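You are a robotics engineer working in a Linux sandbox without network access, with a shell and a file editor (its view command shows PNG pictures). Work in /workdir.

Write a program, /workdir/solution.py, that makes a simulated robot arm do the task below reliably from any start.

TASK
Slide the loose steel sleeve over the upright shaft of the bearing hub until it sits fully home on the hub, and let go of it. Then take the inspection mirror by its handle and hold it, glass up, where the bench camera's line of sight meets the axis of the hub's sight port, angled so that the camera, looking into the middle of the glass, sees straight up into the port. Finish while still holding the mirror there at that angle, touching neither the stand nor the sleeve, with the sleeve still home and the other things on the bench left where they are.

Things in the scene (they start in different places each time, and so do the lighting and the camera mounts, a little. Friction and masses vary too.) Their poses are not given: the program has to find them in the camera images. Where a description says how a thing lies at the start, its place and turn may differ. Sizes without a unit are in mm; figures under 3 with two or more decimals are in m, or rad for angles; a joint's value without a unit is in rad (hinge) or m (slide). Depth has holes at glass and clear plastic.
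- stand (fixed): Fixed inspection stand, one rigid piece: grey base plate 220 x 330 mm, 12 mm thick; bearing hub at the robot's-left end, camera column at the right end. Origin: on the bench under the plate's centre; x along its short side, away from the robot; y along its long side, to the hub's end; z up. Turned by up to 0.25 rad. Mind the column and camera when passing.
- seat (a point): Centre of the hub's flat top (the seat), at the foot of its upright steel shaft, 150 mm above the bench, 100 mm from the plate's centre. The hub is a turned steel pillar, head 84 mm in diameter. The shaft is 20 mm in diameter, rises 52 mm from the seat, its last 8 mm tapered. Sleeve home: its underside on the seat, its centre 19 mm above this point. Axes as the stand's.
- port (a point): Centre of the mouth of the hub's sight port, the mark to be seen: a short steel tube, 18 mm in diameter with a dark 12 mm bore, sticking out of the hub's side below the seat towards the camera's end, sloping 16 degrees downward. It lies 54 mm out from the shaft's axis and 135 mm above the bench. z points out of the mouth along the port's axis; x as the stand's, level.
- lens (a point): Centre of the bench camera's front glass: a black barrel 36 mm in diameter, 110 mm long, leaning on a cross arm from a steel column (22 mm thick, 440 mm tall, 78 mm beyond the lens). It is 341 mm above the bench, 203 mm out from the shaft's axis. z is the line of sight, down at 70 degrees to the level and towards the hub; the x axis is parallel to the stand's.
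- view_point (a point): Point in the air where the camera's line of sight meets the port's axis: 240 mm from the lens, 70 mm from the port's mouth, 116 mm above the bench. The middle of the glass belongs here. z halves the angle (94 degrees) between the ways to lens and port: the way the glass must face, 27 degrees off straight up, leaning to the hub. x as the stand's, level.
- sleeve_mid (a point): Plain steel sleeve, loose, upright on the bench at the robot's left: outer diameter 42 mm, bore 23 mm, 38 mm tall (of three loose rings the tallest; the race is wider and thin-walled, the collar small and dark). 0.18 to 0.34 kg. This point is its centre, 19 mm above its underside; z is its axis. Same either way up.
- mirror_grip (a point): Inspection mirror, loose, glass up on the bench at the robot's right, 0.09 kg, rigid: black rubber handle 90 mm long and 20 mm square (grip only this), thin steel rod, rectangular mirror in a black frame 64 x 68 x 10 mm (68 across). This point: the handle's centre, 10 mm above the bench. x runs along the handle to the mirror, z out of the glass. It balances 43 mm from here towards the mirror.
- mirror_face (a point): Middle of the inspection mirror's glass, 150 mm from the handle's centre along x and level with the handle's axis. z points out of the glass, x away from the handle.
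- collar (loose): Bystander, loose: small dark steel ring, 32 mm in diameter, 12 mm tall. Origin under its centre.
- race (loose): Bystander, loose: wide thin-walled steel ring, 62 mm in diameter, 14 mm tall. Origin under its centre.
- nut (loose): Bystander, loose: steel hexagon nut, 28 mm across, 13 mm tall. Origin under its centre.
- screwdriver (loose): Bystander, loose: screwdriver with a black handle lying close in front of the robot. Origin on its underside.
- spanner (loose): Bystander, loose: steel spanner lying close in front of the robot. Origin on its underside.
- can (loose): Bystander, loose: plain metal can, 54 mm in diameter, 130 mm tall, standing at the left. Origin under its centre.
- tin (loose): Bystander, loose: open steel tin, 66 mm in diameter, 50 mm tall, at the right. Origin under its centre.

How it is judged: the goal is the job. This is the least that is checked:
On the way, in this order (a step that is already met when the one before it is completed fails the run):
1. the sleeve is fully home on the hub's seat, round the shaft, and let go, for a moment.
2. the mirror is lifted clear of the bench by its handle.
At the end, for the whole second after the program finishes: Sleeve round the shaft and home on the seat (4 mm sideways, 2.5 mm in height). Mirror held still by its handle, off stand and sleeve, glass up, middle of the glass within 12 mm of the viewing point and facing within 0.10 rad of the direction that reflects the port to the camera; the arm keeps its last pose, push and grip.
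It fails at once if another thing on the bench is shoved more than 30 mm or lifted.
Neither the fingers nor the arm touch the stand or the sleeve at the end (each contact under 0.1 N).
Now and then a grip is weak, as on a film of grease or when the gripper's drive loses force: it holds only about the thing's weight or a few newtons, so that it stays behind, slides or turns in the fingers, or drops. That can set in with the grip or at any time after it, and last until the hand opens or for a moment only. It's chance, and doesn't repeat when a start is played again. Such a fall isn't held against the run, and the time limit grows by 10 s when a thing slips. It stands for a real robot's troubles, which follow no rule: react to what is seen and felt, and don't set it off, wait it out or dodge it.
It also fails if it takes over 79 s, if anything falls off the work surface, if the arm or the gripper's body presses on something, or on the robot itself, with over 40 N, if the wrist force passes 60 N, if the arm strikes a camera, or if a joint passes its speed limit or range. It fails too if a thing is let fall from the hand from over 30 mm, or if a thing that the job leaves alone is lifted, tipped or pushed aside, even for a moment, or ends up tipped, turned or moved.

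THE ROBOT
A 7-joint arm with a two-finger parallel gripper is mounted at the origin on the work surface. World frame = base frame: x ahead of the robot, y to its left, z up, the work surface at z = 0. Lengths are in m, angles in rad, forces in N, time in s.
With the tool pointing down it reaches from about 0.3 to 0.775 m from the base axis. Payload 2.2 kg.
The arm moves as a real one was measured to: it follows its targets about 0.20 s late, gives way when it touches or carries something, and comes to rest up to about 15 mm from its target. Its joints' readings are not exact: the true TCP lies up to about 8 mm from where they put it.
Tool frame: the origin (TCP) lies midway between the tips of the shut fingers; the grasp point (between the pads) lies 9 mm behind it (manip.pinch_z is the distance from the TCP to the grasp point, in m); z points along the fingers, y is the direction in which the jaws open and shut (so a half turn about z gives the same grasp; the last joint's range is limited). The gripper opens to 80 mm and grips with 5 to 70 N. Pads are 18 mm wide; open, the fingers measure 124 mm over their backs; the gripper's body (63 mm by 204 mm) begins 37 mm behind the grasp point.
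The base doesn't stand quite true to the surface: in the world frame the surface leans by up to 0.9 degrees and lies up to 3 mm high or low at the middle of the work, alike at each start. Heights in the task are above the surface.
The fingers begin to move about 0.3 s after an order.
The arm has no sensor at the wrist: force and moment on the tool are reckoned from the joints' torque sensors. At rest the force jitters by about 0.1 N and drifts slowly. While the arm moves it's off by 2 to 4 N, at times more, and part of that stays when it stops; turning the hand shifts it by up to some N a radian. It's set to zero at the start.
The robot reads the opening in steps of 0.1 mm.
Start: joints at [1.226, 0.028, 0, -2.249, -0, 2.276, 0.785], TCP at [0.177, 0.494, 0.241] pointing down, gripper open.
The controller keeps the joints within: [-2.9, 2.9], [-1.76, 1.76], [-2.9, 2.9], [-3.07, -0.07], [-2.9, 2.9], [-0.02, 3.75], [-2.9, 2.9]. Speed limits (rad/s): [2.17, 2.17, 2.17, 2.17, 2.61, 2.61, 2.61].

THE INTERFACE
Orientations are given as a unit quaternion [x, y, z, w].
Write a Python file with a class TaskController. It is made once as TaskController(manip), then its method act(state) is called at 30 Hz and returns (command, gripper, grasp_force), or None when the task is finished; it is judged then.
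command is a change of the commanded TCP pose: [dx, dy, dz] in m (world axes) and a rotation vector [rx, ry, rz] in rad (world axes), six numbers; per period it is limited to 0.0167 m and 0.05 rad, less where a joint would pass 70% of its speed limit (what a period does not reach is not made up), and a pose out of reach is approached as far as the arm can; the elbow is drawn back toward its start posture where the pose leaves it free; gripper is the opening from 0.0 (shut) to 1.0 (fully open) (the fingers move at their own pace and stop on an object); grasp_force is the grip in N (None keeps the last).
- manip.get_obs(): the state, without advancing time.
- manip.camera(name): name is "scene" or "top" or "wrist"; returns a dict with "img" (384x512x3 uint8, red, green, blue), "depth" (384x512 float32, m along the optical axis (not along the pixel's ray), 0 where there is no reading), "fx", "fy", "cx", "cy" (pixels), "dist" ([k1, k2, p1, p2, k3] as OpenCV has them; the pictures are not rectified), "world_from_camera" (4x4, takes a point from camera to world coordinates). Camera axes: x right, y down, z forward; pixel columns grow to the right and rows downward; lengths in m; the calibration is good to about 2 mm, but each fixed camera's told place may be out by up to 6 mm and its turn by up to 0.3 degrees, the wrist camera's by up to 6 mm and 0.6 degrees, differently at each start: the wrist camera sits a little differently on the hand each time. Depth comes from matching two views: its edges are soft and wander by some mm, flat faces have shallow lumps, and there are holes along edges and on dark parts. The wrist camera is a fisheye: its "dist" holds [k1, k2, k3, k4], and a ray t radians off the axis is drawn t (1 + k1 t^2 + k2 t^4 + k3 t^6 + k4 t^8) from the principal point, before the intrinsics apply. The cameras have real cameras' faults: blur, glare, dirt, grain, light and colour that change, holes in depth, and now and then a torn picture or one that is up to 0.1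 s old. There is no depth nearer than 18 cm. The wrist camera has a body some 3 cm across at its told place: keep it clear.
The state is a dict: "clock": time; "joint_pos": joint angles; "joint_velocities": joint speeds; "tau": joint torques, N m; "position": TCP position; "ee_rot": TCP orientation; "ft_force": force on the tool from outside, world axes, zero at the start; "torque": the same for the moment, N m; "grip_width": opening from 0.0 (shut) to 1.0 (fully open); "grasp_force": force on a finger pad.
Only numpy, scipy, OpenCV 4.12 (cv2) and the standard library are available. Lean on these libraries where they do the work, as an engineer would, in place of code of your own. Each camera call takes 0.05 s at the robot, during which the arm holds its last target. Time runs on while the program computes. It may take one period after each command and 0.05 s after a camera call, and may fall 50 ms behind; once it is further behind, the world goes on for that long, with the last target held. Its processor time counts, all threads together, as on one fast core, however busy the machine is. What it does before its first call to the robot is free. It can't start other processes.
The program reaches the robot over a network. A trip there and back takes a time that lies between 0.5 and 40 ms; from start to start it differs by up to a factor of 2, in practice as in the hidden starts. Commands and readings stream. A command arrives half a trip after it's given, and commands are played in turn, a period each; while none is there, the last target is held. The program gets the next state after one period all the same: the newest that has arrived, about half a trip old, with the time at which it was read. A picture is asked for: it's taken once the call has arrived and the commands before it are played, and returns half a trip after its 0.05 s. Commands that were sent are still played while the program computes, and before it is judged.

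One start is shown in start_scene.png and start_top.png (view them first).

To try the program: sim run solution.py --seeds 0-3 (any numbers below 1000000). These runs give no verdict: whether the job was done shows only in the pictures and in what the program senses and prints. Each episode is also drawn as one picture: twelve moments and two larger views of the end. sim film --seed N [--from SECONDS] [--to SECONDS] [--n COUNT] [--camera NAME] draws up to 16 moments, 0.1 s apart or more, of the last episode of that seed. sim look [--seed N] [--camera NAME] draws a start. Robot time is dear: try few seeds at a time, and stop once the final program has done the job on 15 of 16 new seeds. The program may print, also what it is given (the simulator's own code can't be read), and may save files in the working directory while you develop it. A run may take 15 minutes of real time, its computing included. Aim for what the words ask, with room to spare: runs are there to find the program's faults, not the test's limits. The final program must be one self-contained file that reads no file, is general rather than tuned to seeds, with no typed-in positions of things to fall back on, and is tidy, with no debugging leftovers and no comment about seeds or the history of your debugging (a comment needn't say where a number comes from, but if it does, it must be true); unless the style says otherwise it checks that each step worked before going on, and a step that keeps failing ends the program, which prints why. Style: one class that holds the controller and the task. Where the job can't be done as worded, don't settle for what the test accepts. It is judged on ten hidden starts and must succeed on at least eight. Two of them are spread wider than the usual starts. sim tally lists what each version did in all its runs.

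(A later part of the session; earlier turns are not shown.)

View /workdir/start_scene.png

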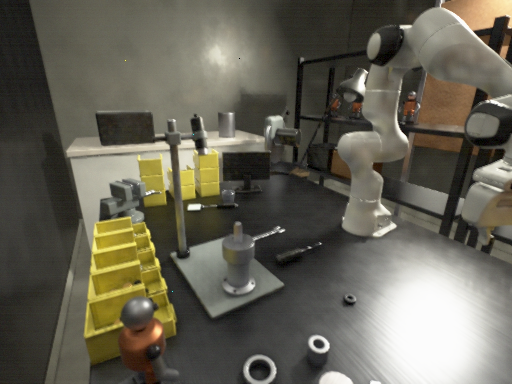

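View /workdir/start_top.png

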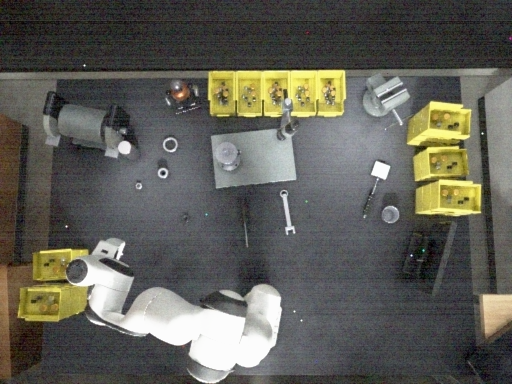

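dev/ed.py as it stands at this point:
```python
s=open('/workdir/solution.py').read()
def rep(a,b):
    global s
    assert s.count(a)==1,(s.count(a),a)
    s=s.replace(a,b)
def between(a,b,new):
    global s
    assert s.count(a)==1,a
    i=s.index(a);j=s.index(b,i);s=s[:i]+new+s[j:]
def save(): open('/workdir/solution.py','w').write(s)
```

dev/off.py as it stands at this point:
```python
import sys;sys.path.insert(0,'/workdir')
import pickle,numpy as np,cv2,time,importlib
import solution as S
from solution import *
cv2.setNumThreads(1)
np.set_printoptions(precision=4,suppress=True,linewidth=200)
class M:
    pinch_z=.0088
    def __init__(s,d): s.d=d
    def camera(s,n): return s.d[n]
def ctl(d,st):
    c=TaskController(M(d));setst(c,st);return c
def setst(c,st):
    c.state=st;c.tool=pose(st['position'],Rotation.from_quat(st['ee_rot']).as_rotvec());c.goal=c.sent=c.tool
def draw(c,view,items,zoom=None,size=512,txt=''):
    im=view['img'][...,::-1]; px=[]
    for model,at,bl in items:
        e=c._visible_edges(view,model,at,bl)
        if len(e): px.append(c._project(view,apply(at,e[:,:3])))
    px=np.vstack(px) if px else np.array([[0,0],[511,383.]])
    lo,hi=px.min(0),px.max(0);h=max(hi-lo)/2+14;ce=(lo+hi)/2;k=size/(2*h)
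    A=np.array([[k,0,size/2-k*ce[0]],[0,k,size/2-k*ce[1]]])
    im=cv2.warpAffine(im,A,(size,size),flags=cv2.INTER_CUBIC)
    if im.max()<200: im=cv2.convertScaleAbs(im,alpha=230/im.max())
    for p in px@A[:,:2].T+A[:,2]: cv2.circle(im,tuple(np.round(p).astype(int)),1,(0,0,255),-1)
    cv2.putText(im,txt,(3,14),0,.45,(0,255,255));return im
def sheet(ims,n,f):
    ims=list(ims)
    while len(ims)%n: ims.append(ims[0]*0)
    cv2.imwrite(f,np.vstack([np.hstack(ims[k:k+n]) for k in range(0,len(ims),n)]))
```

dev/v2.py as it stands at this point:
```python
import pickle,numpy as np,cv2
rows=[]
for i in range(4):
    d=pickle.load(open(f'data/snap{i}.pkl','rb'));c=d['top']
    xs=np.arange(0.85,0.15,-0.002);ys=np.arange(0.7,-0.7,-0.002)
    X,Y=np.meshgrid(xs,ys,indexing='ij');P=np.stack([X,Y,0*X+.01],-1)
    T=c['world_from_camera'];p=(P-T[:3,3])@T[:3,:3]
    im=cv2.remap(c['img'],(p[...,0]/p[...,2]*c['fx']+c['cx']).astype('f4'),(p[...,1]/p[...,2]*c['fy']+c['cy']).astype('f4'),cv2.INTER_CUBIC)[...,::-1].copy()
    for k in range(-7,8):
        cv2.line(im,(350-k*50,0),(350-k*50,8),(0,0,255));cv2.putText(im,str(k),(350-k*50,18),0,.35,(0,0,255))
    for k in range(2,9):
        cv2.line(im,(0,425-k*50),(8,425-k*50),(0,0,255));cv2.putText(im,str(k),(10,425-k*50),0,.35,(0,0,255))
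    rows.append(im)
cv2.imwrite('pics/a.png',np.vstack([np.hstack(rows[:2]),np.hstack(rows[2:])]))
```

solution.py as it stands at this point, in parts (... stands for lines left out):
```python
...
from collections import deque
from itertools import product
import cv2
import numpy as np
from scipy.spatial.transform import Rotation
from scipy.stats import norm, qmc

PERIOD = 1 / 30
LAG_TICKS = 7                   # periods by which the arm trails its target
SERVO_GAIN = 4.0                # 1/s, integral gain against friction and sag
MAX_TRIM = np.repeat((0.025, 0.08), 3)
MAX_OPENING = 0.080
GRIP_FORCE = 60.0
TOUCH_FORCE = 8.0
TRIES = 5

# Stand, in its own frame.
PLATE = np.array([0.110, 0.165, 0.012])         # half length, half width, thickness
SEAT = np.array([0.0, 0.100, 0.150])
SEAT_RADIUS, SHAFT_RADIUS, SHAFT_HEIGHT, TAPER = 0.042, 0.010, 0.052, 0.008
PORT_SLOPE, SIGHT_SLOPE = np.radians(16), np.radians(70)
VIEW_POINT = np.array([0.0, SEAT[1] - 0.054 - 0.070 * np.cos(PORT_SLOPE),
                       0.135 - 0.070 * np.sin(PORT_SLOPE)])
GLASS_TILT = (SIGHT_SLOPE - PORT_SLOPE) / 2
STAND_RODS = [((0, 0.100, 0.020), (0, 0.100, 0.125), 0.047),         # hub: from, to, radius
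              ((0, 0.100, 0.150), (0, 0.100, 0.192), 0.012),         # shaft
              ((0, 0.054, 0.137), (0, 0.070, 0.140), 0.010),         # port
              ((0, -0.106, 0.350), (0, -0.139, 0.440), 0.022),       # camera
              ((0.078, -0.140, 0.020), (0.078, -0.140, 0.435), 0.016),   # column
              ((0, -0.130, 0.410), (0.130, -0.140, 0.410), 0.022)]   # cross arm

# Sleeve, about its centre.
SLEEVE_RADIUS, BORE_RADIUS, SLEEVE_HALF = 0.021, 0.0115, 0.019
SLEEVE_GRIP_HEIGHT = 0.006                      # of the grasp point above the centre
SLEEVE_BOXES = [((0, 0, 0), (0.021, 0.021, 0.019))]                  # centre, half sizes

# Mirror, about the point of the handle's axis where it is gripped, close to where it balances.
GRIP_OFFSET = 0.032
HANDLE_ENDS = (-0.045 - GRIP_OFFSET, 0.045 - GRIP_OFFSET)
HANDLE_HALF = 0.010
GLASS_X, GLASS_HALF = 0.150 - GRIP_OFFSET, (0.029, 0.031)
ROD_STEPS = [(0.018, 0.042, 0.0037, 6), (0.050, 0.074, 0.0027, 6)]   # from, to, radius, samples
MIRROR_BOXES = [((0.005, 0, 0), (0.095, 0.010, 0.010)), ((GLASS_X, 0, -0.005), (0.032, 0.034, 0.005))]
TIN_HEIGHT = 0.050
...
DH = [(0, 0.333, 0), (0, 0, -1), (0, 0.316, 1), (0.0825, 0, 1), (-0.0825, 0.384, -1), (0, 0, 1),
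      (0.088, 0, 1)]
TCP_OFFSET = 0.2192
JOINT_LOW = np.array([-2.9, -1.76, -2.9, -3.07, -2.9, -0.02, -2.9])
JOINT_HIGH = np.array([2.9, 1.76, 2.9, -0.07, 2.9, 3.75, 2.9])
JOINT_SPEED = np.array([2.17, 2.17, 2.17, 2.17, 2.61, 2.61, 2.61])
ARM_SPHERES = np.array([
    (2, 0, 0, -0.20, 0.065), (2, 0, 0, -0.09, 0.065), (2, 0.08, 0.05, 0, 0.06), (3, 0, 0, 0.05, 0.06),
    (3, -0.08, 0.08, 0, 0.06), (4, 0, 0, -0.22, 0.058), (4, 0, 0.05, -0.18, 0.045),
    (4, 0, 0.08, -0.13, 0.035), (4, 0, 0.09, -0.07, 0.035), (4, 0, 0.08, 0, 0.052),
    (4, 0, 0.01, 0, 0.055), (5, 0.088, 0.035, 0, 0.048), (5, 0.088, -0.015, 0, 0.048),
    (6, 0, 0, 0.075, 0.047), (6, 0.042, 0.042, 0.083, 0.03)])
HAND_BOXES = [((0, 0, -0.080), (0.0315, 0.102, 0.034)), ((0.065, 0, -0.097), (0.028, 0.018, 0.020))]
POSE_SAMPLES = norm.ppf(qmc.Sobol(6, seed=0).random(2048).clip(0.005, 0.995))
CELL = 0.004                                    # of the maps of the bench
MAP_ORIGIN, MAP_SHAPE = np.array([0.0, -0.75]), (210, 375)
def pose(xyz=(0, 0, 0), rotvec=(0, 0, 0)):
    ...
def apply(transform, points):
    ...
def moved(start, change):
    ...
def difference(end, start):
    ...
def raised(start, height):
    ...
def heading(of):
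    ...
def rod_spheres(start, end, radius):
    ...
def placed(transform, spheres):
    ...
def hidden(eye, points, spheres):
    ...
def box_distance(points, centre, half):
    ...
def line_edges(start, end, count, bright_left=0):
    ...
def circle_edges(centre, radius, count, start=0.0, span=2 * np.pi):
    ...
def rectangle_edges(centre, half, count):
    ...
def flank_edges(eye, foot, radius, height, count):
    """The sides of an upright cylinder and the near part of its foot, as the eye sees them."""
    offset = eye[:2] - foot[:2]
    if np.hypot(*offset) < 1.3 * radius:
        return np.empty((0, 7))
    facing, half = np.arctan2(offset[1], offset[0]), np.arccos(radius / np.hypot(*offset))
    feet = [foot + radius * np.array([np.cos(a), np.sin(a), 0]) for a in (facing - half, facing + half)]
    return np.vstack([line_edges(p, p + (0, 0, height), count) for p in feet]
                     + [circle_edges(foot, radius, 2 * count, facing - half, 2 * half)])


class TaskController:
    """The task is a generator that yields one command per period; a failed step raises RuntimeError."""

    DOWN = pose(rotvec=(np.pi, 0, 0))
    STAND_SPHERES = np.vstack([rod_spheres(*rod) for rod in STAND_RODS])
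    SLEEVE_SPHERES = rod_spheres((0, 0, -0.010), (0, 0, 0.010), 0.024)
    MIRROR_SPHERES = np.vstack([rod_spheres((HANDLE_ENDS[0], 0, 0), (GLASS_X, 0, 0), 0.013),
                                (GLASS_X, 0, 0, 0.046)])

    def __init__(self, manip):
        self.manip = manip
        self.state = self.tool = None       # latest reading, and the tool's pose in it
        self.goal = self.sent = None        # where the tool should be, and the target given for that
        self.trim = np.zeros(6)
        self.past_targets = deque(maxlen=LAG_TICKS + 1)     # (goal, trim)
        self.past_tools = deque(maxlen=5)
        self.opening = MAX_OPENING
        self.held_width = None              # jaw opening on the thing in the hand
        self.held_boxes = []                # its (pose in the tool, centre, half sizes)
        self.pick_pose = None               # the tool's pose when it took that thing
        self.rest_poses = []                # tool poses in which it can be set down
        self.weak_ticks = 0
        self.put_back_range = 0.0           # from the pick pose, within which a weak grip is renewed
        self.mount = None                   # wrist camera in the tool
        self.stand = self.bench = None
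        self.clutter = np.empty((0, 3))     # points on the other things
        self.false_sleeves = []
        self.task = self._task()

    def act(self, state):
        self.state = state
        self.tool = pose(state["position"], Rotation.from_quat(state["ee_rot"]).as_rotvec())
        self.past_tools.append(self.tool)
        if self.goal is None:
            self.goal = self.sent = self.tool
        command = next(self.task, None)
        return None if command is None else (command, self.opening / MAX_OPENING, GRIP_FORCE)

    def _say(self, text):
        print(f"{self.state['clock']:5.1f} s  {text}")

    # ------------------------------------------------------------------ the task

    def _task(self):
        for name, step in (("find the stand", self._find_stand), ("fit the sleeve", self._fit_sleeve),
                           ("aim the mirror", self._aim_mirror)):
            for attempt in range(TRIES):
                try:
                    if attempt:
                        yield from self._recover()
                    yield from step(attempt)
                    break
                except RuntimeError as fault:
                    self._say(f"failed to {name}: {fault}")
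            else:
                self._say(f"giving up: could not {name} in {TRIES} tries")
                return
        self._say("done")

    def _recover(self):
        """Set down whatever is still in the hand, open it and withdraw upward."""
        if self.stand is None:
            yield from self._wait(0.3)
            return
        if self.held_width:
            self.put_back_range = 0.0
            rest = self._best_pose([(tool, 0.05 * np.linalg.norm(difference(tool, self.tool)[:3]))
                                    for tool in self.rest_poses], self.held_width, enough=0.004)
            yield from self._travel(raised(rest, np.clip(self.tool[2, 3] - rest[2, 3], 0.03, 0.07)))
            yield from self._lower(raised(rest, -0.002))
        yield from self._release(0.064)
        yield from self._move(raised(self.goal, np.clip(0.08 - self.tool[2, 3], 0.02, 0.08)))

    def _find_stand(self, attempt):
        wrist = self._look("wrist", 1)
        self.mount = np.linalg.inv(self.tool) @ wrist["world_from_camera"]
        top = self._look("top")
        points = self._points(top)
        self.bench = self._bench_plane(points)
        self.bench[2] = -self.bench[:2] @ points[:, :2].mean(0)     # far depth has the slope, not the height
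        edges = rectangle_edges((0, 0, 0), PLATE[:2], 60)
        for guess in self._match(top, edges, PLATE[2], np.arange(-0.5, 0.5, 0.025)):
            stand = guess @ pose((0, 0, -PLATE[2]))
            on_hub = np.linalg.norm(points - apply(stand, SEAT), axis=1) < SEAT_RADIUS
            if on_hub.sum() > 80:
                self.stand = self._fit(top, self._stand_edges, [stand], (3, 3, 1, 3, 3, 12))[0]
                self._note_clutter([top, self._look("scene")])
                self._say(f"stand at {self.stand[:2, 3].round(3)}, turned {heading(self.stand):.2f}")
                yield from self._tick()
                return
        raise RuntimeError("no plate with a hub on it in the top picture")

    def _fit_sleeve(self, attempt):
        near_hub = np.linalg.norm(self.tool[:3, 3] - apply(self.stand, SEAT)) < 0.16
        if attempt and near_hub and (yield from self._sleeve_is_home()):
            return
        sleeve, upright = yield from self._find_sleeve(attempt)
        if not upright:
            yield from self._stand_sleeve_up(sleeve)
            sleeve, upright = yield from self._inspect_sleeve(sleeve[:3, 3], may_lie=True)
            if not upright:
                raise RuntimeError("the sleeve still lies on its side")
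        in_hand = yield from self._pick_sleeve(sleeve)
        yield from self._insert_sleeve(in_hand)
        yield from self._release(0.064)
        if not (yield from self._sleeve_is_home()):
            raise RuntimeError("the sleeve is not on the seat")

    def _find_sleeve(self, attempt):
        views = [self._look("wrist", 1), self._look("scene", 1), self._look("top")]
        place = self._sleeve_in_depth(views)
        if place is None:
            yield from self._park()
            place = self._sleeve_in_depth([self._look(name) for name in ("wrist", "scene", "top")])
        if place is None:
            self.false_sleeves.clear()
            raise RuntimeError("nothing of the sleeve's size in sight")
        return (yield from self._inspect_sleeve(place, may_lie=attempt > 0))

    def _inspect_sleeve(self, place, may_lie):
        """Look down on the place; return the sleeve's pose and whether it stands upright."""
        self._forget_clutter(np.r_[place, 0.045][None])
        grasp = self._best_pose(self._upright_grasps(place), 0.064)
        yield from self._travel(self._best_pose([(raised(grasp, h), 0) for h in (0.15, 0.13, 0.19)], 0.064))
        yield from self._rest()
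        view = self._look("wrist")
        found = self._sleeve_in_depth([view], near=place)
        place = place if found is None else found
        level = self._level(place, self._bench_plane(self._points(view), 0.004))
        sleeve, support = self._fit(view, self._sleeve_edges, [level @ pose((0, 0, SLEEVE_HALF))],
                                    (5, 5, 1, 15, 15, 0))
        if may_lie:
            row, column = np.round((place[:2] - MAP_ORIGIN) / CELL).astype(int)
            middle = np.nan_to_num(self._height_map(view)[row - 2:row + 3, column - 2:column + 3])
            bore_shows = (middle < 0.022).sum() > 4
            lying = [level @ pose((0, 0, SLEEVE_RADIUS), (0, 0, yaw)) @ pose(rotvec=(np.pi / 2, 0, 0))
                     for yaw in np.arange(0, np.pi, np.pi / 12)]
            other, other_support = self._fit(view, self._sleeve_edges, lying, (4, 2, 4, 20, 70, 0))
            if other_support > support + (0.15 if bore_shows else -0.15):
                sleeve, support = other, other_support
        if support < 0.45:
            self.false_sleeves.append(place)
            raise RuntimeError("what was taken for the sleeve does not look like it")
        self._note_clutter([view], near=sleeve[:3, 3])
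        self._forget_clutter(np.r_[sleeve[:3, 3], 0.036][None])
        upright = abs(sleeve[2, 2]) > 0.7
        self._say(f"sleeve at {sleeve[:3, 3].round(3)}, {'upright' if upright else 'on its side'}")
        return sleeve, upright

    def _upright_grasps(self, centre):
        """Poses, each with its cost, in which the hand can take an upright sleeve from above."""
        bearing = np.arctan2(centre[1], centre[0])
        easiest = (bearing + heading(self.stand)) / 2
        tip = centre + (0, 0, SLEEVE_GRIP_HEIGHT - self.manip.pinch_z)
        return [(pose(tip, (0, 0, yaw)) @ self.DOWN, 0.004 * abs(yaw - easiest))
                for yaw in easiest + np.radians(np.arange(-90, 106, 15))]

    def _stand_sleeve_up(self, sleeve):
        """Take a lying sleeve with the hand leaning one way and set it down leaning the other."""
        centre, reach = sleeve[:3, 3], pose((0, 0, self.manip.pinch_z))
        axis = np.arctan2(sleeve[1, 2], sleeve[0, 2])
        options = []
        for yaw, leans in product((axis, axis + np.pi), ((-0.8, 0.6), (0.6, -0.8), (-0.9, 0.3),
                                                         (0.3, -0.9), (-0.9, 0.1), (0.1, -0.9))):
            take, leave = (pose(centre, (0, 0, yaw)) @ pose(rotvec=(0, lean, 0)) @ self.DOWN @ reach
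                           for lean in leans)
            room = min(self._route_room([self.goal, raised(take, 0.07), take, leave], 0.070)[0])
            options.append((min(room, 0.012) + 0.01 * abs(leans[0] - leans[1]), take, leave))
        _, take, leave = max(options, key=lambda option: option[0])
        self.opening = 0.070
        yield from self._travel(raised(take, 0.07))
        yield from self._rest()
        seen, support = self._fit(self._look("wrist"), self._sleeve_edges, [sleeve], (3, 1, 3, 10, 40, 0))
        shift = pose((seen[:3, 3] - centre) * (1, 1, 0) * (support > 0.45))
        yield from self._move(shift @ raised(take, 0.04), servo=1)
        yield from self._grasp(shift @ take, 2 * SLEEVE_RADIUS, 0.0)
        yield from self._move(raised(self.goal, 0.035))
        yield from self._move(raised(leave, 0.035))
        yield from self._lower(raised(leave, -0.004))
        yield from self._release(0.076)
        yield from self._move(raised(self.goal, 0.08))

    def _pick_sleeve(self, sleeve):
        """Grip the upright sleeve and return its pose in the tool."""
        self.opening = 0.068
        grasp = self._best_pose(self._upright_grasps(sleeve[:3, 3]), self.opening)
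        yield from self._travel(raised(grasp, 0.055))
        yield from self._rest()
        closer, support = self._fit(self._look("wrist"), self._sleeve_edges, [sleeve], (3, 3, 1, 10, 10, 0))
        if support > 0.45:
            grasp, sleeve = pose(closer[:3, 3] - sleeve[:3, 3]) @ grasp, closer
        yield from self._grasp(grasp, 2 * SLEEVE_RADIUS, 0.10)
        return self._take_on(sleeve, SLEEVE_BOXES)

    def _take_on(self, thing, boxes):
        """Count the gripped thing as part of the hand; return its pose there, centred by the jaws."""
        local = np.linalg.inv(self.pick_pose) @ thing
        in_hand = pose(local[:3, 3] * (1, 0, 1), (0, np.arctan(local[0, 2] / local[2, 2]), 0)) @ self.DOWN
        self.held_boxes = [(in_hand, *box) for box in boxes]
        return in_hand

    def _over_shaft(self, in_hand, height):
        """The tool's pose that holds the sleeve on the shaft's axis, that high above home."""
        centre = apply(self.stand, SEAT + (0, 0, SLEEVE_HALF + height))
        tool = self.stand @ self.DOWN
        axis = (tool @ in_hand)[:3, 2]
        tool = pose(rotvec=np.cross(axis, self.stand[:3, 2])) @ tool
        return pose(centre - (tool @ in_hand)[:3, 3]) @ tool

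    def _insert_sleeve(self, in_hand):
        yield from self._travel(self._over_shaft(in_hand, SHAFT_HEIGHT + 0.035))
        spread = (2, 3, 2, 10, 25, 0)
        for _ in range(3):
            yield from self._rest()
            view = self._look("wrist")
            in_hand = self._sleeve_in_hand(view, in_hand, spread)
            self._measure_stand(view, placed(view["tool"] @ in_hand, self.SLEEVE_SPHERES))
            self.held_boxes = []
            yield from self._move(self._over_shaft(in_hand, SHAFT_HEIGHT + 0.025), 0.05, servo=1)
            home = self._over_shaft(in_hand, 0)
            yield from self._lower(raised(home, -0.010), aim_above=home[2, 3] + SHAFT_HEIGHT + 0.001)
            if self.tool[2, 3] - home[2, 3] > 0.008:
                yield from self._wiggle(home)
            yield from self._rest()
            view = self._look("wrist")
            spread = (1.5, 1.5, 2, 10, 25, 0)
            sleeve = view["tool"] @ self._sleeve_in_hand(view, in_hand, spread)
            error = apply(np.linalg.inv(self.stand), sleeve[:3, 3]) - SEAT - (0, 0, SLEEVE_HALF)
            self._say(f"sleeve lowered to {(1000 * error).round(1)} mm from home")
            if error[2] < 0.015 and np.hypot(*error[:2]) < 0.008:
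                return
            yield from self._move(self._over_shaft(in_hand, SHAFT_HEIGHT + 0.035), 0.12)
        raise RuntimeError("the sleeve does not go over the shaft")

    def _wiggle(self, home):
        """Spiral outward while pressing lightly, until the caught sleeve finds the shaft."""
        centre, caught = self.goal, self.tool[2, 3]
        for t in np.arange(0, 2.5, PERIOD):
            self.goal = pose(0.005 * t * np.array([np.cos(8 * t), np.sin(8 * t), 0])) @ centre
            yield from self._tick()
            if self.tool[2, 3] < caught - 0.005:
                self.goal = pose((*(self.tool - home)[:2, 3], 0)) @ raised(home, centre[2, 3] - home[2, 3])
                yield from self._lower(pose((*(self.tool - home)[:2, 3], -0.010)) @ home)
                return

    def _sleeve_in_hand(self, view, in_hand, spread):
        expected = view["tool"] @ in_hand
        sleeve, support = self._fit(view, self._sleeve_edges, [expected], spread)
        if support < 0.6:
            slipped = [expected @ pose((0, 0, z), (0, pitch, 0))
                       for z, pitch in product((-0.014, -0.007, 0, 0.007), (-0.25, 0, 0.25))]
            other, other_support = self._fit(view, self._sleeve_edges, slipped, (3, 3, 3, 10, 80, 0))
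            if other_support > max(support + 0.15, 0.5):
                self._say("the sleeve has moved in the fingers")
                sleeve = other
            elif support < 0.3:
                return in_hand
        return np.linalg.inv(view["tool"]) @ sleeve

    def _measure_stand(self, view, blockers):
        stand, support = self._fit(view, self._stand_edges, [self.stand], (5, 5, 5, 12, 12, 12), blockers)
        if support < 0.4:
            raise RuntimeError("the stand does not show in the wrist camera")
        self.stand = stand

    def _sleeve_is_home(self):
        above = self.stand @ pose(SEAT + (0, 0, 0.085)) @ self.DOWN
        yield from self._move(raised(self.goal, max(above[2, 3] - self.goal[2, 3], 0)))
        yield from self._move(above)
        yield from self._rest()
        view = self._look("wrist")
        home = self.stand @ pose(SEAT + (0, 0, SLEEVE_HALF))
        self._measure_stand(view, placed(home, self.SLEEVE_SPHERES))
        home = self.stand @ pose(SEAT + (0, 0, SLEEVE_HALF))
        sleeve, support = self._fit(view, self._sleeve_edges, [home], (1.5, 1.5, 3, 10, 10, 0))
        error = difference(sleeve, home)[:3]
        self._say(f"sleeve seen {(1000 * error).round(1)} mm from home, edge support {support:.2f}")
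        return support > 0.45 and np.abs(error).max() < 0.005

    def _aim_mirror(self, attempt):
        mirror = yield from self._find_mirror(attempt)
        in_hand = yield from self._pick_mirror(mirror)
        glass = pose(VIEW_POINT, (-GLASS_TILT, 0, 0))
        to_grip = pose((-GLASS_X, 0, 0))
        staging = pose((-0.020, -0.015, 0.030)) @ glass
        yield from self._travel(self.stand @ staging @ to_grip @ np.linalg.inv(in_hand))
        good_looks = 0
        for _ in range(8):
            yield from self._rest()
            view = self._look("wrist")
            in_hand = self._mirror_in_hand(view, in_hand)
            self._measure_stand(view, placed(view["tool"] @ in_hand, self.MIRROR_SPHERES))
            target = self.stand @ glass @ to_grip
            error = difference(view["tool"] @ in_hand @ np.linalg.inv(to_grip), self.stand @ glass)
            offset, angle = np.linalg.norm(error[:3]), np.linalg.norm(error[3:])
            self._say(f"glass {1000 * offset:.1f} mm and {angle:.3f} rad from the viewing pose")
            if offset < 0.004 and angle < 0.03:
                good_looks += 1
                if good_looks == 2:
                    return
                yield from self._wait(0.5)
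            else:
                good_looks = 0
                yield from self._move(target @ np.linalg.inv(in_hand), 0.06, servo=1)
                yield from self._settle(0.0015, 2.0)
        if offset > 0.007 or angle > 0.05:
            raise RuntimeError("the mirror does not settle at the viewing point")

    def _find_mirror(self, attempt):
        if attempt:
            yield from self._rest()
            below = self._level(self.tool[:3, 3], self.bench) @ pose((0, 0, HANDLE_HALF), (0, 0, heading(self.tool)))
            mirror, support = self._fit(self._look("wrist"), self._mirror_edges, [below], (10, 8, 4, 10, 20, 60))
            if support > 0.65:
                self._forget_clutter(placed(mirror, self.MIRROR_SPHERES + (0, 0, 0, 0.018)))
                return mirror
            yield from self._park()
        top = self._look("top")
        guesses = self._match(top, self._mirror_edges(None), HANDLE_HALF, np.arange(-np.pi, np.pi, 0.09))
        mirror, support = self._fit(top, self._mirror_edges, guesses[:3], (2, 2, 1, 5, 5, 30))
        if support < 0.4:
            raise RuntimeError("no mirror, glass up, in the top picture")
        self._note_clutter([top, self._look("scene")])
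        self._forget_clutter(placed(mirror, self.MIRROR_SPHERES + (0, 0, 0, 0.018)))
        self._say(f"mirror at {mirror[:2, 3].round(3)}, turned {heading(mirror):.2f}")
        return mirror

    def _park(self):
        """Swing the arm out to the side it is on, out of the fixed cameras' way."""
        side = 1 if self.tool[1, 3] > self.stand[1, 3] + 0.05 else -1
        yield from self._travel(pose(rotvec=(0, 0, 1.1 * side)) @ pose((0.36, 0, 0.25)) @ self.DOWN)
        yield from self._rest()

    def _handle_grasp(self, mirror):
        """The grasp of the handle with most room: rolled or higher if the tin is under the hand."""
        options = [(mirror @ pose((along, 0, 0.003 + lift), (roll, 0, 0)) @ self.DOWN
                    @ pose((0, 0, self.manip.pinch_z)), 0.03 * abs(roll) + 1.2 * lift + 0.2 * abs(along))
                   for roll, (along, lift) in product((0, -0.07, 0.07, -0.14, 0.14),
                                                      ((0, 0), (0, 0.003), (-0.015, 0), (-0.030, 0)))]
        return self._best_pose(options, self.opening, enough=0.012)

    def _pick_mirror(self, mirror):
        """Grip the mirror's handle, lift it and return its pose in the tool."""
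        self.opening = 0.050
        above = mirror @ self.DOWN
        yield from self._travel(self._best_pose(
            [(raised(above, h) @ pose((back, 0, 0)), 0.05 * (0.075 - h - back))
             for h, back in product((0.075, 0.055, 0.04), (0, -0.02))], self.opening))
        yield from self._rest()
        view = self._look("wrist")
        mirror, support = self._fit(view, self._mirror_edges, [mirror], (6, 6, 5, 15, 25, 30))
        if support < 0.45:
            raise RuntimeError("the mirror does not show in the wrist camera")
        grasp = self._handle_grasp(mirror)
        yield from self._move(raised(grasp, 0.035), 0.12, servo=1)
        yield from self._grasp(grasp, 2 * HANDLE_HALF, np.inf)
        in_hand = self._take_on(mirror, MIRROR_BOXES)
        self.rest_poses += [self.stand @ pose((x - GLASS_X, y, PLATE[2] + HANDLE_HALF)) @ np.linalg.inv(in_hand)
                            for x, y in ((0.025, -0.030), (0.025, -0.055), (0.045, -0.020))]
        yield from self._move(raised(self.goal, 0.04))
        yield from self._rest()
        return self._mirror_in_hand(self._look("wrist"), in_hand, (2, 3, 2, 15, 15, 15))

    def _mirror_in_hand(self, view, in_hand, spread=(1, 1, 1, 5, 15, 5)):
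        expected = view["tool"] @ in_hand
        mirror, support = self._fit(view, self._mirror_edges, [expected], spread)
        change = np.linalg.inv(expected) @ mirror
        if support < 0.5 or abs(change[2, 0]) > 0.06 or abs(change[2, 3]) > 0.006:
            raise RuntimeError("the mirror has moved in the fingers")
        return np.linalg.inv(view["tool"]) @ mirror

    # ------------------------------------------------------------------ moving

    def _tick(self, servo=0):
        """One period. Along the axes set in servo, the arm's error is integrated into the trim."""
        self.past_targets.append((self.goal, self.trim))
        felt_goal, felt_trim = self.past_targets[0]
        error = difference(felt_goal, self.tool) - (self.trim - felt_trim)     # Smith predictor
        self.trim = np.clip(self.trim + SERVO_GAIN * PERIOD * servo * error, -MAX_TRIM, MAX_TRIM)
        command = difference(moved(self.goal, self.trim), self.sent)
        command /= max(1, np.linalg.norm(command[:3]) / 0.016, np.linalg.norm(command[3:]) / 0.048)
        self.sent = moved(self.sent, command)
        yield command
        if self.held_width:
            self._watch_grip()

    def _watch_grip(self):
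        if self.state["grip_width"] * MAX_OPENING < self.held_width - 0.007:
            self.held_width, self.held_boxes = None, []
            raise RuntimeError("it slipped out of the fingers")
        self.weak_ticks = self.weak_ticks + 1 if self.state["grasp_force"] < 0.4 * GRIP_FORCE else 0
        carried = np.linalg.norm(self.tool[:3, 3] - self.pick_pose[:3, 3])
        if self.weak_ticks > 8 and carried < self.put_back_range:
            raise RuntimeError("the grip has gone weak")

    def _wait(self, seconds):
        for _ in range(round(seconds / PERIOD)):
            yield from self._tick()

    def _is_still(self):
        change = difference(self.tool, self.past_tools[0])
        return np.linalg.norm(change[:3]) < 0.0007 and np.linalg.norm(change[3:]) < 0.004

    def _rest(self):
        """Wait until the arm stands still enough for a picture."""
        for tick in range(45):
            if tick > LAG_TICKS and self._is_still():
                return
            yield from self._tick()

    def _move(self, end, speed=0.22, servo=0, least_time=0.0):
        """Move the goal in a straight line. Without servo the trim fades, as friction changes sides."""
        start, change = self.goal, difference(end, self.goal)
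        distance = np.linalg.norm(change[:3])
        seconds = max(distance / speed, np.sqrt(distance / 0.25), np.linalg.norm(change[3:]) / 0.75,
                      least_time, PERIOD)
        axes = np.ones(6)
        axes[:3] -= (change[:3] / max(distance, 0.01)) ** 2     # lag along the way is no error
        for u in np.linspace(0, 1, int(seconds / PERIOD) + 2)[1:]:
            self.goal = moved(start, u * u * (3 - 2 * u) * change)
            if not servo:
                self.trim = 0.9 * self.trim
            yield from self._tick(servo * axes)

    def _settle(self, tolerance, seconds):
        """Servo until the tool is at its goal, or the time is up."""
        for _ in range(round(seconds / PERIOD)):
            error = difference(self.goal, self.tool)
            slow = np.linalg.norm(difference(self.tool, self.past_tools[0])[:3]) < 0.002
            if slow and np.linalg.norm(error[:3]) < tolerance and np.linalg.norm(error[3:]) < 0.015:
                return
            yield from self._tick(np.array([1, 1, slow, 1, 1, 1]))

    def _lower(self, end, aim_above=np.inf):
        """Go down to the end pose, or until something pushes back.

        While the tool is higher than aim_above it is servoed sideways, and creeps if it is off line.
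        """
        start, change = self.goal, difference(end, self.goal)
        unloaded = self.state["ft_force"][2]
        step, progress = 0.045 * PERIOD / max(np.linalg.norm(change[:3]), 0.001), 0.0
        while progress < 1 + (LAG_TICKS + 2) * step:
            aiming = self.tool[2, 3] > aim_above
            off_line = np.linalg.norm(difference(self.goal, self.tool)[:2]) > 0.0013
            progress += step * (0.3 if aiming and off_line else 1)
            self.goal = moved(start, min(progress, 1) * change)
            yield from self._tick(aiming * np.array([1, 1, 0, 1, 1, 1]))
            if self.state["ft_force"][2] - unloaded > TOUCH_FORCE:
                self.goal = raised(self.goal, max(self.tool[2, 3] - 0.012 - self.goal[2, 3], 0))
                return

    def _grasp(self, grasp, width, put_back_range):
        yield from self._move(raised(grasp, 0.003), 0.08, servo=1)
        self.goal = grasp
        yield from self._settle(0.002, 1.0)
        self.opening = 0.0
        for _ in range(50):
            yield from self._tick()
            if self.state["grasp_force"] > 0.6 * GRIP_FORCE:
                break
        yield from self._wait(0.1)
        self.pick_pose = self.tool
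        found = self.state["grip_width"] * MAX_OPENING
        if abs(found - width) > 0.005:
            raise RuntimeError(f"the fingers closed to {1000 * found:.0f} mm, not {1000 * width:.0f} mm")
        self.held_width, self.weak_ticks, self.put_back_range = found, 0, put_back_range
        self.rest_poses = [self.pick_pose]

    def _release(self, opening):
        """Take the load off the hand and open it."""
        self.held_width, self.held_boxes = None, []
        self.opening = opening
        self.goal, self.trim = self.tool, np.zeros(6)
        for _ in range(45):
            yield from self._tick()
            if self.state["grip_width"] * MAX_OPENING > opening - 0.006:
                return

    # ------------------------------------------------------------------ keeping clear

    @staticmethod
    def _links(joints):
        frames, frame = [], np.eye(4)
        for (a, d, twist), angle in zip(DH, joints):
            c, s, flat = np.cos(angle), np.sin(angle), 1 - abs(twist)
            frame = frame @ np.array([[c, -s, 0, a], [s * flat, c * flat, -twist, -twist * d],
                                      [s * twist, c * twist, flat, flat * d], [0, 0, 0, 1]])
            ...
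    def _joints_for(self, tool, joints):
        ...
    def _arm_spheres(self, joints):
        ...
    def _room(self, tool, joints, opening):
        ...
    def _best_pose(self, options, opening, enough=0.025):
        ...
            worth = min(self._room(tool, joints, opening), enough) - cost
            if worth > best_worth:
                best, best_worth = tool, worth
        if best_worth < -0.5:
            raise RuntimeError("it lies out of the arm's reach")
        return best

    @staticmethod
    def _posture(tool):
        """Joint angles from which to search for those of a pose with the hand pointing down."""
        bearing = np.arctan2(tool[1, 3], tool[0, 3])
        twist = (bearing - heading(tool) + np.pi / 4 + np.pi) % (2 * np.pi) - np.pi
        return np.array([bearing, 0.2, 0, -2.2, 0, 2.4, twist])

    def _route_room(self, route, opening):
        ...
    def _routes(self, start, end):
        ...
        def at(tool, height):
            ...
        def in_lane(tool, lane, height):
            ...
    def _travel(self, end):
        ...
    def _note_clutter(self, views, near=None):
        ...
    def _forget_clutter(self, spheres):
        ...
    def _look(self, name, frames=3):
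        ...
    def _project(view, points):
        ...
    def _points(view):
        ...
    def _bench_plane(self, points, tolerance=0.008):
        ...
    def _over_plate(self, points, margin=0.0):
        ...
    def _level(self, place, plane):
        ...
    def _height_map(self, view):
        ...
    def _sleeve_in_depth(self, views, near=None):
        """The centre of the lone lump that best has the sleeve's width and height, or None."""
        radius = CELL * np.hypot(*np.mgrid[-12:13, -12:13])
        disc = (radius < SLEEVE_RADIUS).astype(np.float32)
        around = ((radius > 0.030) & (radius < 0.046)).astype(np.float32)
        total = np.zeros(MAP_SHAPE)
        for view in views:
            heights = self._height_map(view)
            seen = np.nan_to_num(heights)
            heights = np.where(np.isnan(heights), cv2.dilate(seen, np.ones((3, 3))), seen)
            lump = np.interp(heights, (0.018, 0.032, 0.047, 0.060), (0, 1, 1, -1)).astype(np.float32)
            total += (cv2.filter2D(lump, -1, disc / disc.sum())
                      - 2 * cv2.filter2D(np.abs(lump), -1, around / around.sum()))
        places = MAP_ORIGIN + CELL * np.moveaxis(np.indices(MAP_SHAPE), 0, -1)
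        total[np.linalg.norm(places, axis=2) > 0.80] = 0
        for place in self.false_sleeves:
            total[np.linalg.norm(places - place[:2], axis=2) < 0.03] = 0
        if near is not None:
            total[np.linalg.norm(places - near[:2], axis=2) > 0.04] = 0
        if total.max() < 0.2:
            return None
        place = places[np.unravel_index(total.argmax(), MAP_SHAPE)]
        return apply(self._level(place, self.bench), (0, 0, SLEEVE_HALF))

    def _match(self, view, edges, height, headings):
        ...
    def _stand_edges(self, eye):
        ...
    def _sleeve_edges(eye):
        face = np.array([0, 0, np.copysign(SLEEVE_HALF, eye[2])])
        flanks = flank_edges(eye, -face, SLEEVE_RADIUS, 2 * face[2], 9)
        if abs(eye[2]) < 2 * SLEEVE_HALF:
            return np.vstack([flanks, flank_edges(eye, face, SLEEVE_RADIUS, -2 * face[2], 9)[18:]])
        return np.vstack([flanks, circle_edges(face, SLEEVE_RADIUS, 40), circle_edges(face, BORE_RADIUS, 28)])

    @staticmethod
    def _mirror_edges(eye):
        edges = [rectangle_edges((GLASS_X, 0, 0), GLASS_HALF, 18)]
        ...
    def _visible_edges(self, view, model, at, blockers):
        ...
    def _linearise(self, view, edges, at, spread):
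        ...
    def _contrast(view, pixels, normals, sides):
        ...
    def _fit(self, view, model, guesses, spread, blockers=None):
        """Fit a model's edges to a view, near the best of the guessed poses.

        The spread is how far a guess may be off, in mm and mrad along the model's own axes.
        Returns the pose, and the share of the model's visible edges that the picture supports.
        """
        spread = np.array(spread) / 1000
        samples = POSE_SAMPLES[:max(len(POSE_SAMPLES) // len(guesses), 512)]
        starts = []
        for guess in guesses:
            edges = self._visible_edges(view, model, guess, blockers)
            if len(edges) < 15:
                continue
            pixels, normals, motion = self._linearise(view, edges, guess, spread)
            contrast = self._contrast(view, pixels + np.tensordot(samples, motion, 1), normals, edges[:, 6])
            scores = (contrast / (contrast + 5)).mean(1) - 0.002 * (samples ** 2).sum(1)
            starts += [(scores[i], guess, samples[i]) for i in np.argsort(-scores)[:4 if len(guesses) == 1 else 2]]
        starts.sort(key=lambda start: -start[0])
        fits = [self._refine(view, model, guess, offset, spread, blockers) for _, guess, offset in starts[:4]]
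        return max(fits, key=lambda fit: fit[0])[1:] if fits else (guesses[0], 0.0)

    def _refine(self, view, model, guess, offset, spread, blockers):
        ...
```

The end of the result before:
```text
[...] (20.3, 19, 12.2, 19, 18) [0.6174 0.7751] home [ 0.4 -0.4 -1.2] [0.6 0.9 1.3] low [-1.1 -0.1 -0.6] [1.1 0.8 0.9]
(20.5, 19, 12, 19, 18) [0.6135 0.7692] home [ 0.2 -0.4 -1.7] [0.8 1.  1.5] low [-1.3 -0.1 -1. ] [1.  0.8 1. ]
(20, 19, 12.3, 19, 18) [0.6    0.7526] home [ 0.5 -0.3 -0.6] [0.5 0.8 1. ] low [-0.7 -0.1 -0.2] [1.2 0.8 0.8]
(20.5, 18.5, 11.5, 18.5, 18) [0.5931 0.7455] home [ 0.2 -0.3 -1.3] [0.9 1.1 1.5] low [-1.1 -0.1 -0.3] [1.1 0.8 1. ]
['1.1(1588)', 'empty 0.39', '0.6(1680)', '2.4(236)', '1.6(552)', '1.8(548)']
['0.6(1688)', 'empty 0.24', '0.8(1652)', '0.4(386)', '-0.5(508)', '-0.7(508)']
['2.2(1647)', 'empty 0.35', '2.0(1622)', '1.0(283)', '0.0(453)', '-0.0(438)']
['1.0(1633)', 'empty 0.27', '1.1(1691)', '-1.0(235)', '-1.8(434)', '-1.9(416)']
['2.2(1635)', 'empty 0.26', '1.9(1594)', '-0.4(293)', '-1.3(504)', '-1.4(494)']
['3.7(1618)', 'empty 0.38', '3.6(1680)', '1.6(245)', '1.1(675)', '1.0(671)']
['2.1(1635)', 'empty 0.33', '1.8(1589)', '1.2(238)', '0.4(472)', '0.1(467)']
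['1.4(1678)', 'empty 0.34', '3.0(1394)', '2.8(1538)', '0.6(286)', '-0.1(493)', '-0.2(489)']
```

```bash
cd /workdir/dev; python3 - <<'E'
from ed import *
rep("SLEEVE_GRIP_HEIGHT =","CHAMFER = 0.0008\nSLEEVE_GRIP_HEIGHT =")
between("        face = np.array([0, 0, np.copysign","    @staticmethod\n    def _mirror_edges",'''        face = np.array([0, 0, np.copysign(SLEEVE_HALF, eye[2])])
        end = face * (1 - CHAMFER / SLEEVE_HALF)
        flanks = flank_edges(eye, -end, SLEEVE_RADIUS, 2 * end[2], 9)
        if abs(eye[2]) < 2 * SLEEVE_HALF:       # seen from the side: the near part of the other end
            return np.vstack([flanks, flank_edges(eye, end, SLEEVE_RADIUS, -2 * end[2], 9)[18:]])
        return np.vstack([flanks, circle_edges(face, SLEEVE_RADIUS - CHAMFER, 40),
                          circle_edges(face, BORE_RADIUS + CHAMFER, 28)])

''')
between("    def _insert_sleeve(","    def _sleeve_in_hand(",'''    def _insert_sleeve(self, in_hand):
        """Line the sleeve up just over the shaft's tip and lower it; if it catches, rise and aim again."""
        yield from self._travel(self._over_shaft(in_hand, SHAFT_HEIGHT + 0.035))
        self.held_boxes, self.put_back_range = [], 0.0
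        spread = (2, 3, 2, 10, 25, 0)
        for nudge in (0, 0, -0.003, 0.003):     # along the camera's view, where it measures worst
            yield from self._rest()
            view = self._look("wrist")
            in_hand = self._sleeve_in_hand(view, in_hand, spread)
            self._measure_stand(view, placed(view["tool"] @ in_hand, self.SLEEVE_SPHERES))
            aim = pose(nudge * self.stand[:3, 0])
            yield from self._move(aim @ self._over_shaft(in_hand, SHAFT_HEIGHT + 0.027), 0.05, servo=LEVEL)
            yield from self._move(aim @ self._over_shaft(in_hand, SHAFT_HEIGHT + 0.011), 0.025, servo=LEVEL)
            yield from self._settle(0.001, 1.5, LEVEL)
            home = aim @ self._over_shaft(in_hand, 0)
            yield from self._lower(raised(home, -0.008), aim_above=home[2, 3] + SHAFT_HEIGHT)
            yield from self._rest()
            view = self._look("wrist")
            spread = (1.5, 1.5, 2, 10, 25, 0)
            in_hand = self._sleeve_in_hand(view, in_hand, spread)
            error = apply(np.linalg.inv(self.stand) @ view["tool"], in_hand[:3, 3]) - HOME
            self._say(f"sleeve lowered to {(1000 * error).round(1)} mm from home")
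            if error[2] < 0.015 and np.hypot(*error[:2]) < 0.008:
                return
            yield from self._move(raised(self.goal, SHAFT_HEIGHT + 0.035 - error[2]), 0.12)
        self.held_boxes = [(in_hand, *box) for box in SLEEVE_BOXES]
        raise RuntimeError("the sleeve does not go over the shaft")

''')
rep("CHAMFER = 0.0008\n","CHAMFER = 0.0008\nHOME = SEAT + (0, 0, SLEEVE_HALF)               # its centre when seated, in the stand's frame\n")
rep("SEAT + (0, 0, SLEEVE_HALF + height))","HOME + (0, 0, height))")
rep("MAX_OPENING = 0.080\n","LEVEL = np.array([1, 1, 0, 1, 1, 1])      # the axes to servo when the height is left alone\nMAX_OPENING = 0.080\n")
between("    def _settle(","    def _grasp(",'''    def _settle(self, tolerance, seconds, axes=np.ones(6)):
        """Servo until the tool is at its goal along those axes, or the time is up."""
        for _ in range(round(seconds / PERIOD)):
            error = difference(self.goal, self.tool) * axes
            slow = np.linalg.norm(difference(self.tool, self.past_tools[0])[:3]) < 0.002
            if slow and np.linalg.norm(error[:3]) < tolerance and np.linalg.norm(error[3:]) < 0.015:
                return
            yield from self._tick(axes if slow else LEVEL)

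    def _lower(self, end, aim_above=np.inf):
        """Go down to the end pose or until something pushes back; servo sideways above aim_above."""
        start, change = self.goal, difference(end, self.goal)
        unloaded = self.state["ft_force"][2]
        ticks = 1 + int(np.linalg.norm(change[:3]) / 0.04 / PERIOD)
        for tick in range(1, ticks + LAG_TICKS + 2):
            self.goal = moved(start, min(tick / ticks, 1) * change)
            yield from self._tick(LEVEL * (self.tool[2, 3] > aim_above))
            if self.state["ft_force"][2] - unloaded > TOUCH_FORCE:
                self.goal = raised(self.goal, max(self.tool[2, 3] - 0.008 - self.goal[2, 3], 0))
                return

''')
rep('''        axes[:3] -= (change[:3] / max(distance, 0.01)) ** 2     # lag along the way is no error
''','''        axes[:3] -= (change[:3] / max(distance, 0.01)) ** 2     # lag along the way is no error
''')
rep("            if not servo:\n","            if not np.any(servo):\n")
between('''        view = self._look("wrist")
        home = self.stand @ pose(SEAT''',"    def _aim_mirror",'''        for _ in range(2):
            view = self._look("wrist")
            self._measure_stand(view, placed(self.stand @ pose(HOME), self.SLEEVE_SPHERES))
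            home = self.stand @ pose(HOME)
            sleeve, support = self._fit(view, self._sleeve_edges, [home], (1.5, 1.5, 2, 10, 10, 0))
            error = difference(sleeve, home)[:3]
            self._say(f"sleeve seen {(1000 * error).round(1)} mm from home, edge support {support:.2f}")
            if support > 0.5 and np.hypot(*error[:2]) < 0.005 and error[2] < 0.004:
                return True
            yield from self._wait(0.3)
        return False

''')
rep("[self.stand], (5, 5, 5, 12, 12, 12), blockers)","[self.stand], (7, 7, 5, 16, 16, 18), blockers)")
rep('''        mirror, support = self._fit(view, self._mirror_edges, [mirror], (6, 6, 5, 15, 25, 30))''','''        guesses = [mirror @ pose((GLASS_X, 0, 0), (0, 0, turn)) @ pose((-GLASS_X, 0, 0)) for turn in (0, -0.1, 0.1)]
        mirror, support = self._fit(view, self._mirror_edges, guesses, (7, 7, 4, 15, 25, 35))''')
rep("samples = POSE_SAMPLES[:max(len(POSE_SAMPLES) // len(guesses), 512)]","samples = POSE_SAMPLES if len(guesses) < 4 else POSE_SAMPLES[:512]")
rep("< 0.4 * GRIP_FORCE else 0","< 0.7 * GRIP_FORCE else 0")
rep("self.weak_ticks > 8 and","self.weak_ticks > 6 and")
# search for a lost sleeve
between("    def _find_sleeve(","    def _inspect_sleeve(",'''    def _find_sleeve(self, attempt):
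        if attempt and self.tool[2, 3] < 0.15:      # rise until the wrist camera has depth on the bench
            yield from self._travel(self._best_pose(
                [(raised(self.goal, height - self.goal[2, 3]), 0) for height in (0.17, 0.15, 0.13)], self.opening))
        if attempt:
            yield from self._rest()
        place = self._sleeve_in_depth([self._look("wrist", 1), self._look("scene", 1), self._look("top")])
        if place is None:
            yield from self._park()
            place = self._sleeve_in_depth([self._look(name) for name in ("wrist", "scene", "top")])
        if place is None:
            self.ruled_out[:] = 0
            raise RuntimeError("nothing of the sleeve's size in sight")
        sleeve, upright = yield from self._inspect_sleeve(place, may_lie=attempt > 0)
        if not attempt:
            self._rule_out(self.clutter[self.clutter[:, 2] > 0.028], 0.012)
        return sleeve, upright

    def _rule_out(self, points, radius):
        """Mark places where a lump is known not to be the sleeve."""
        marks = np.ones(MAP_SHAPE, np.uint8)
        marks[tuple(np.round((points[:, :2] - MAP_ORIGIN) / CELL).astype(int).T)] = 0
        self.ruled_out |= cv2.distanceTransform(marks, cv2.DIST_L2, 3) * CELL < radius

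''')
rep("self.false_sleeves.append(place)","self._rule_out(place[None], 0.03)")
rep("self.false_sleeves = []","self.ruled_out = np.zeros(MAP_SHAPE, bool)")
rep('''        total[np.linalg.norm(places, axis=2) > 0.80] = 0
        for place in self.false_sleeves:
            total[np.linalg.norm(places - place[:2], axis=2) < 0.03] = 0
''','''        total[self.ruled_out | (np.linalg.norm(places, axis=2) > 0.80)] = 0
''')
save()
E
cd ..; cat > dev/t4.py <<'E'
# offline: detection scores and route planning on recorded starts, with a perfect arm
from off import *
import solution as S
def drive(c,g):
    try:
        while True: next(g)
    except StopIteration as e: return e.value
class C(TaskController):
    def _move(s,end,speed=.22,servo=0,least_time=0):
        ch=difference(end,s.goal);q=np.array(s.state['joint_pos']);r=1
        for u in np.linspace(0,1,16)[1:]:
            t=moved(s.goal,u*ch);q2=s._joints_for(t,q);r=min(r,s._room(t,q2,s.held_width or s.opening));q=q if q2 is None else q2
        s.o.append('%d'%(r*1e3));s.goal=s.tool=end;s.state=dict(s.state,joint_pos=q);yield
for i in range(20):
    d=pickle.load(open(f'data/snap{i}.pkl','rb'));c=C(M(d));setst(c,d['st']);c.o=[];c._say=lambda t:None
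    drive(c,c._find_stand(0));views=[c._look(n,1) for n in('wrist','scene','top')];p=c._sleeve_in_depth(views)
    cl=c.clutter.copy();m=drive(c,c._find_mirror(0));clm=c.clutter;c.clutter=cl
    c._forget_clutter(np.r_[p,.045][None]);c._rule_out(np.vstack([c.clutter[c.clutter[:,2]>.028]]),.012);ok=c._sleeve_in_depth(views) is not None;c._rule_out(p[None],.03);other=c._sleeve_in_depth(views)
    try:
        g=c._best_pose(c._upright_grasps(p),.068);drive(c,c._travel(raised(g,.15)));drive(c,c._move(g));c.o.append('|')
        c.pick_pose=g;ih=c._take_on(pose(p),SLEEVE_BOXES);c.held_width=.04;drive(c,c._travel(c._over_shaft(ih,.087)));c.o.append('|');c.held_width=None;c.held_boxes=[]
        c.goal=c.stand@pose(SEAT+(0,0,.085))@c.DOWN;c.clutter=clm;c.opening=.05;ab=m@c.DOWN
        drive(c,c._travel(c._best_pose([(raised(ab,h)@pose((b,0,0)),.05*(.075-h-b)) for h,b in product((.075,.055,.04),(0,-.02))],.05)))
        g=c._handle_grasp(m);drive(c,c._move(raised(g,.035)));drive(c,c._move(g));l=np.linalg.inv(m)@g;c.o.append('roll %.2f x %.3f |'%(l[1,2],l[0,3]))
        c.pick_pose=g;ih=c._take_on(m,MIRROR_BOXES);c.held_width=.02;drive(c,c._move(raised(g,.04)))
        G=pose(VIEW_POINT,(-GLASS_TILT,0,0))@pose((-GLASS_X,0,0))@np.linalg.inv(ih)
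        drive(c,c._travel(c.stand@pose((-.02,-.015,.03))@G));drive(c,c._move(c.stand@G));c.o.append('| rest')
        for x,y in ((0.025,-0.030),(0.025,-0.055),(0.045,-0.020)):
            t=c.stand@pose((x-GLASS_X,y,.022))@np.linalg.inv(ih);c.o.append('%d'%(1e3*c._room(t,c._joints_for(t,c._posture(t)),.02)))
    except RuntimeError as e: c.o.append(str(e))
    print(i,ok,other,*c.o)
E
OMP_NUM_THREADS=1 python3 dev/t4.py
```

```text
0 True [ 0.1679 -0.7501  0.0134] 144 78 | 82 32 | 31 57 57 42 10 roll -0.07 x 0.000 | 12 51 60 53 50 39 | rest 20 34 -1
1 True [0.3759 0.178  0.019 ] 73 36 | 36 32 | 31 74 51 27 10 roll -0.14 x 0.000 | 13 43 50 39 | rest 20 34 -1
2 True [ 0.3919 -0.5222  0.014 ] 128 96 | 100 32 | 31 58 89 90 107 roll -0.00 x 0.000 | 101 103 54 50 39 | rest 20 34 -1
3 True [0.3559 0.0899 0.0194] 143 66 | 79 32 | 31 55 81 39 17 roll -0.00 x 0.000 | 17 43 53 50 39 | rest 1 23 -1
4 True [0.4438 0.054  0.0195] 131 53 | 53 32 | 31 74 88 55 42 roll -0.00 x 0.000 | 35 39 50 39 | rest 20 34 -1
5 True None 114 55 | 55 32 | 31 56 63 45 14 roll -0.14 x -0.000 | 16 57 53 50 39 | rest 20 34 -1
6 True [0.3918 0.0419 0.0193] 118 40 | 40 33 | 31 60 79 64 47 roll -0.00 x -0.000 | 47 66 54 50 39 | rest 20 34 -1
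7 True [0.4239 0.2259 0.0204] 70 32 | 32 32 | 31 71 93 94 97 roll -0.00 x -0.000 | 97 86 53 50 39 | rest 20 34 -1
8 True [ 0.3359 -0.5142  0.0143] 143 130 | 133 32 | 31 78 126 101 92 roll -0.00 x 0.000 | 92 106 50 39 | rest 20 34 -1
9 True [ 0.0639 -0.6941  0.0147] 89 46 | 53 32 | 31 65 64 65 65 roll -0.00 x 0.000 | 31 32 43 39 | rest 20 34 -1
10 True [ 0.2039 -0.75    0.0165] 149 83 | 94 32 | 31 79 87 88 102 roll -0.00 x 0.000 | 59 59 50 39 | rest 20 34 -1
11 True [0.4079 0.1419 0.0198] 144 36 | 44 33 | 31 61 113 111 105 roll -0.00 x 0.000 | 105 116 53 50 39 | rest 20 34 -1
12 True [ 0.0838 -0.7101  0.0104] 61 -3 | -3 32 | 31 64 52 53 64 roll -0.00 x 0.000 | 63 68 54 50 39 | rest 11 34 -1
13 True [ 0.1438 -0.7502  0.0111] 76 38 | 38 32 | 31 56 65 49 16 roll -0.14 x 0.000 | 19 57 53 50 39 | rest 20 34 -1
14 True [ 0.4039 -0.5221  0.0166] 137 115 | 115 33 | 31 105 141 135 128 roll -0.00 x -0.000 | 92 94 50 39 | rest 20 34 -1
15 True [ 0.1919 -0.7501  0.0138] 115 31 | 46 32 | 31 64 91 55 42 roll -0.00 x 0.000 | 42 63 50 39 | rest 20 34 -1
16 True [ 0.7759 -0.1941  0.0192] 144 83 | 85 32 | 31 90 23 24 31 39 roll -0.00 x 0.000 | 39 44 53 49 39 | rest 20 34 -1
17 True [ 0.1559 -0.75    0.018 ] 67 29 | 29 32 | 31 54 9 9 25 30 roll -0.00 x -0.000 | 29 32 53 50 39 | rest 20 34 -1
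18 True [ 0.1719 -0.7501  0.0141] 131 108 | 108 32 | 31 59 71 45 10 roll -0.07 x -0.000 | 13 54 53 50 39 | rest 20 34 -1
19 True None 96 48 | 48 33 | 31 58 72 73 89 roll -0.00 x 0.000 | 92 97 54 50 39 | rest 20 30 -1
```

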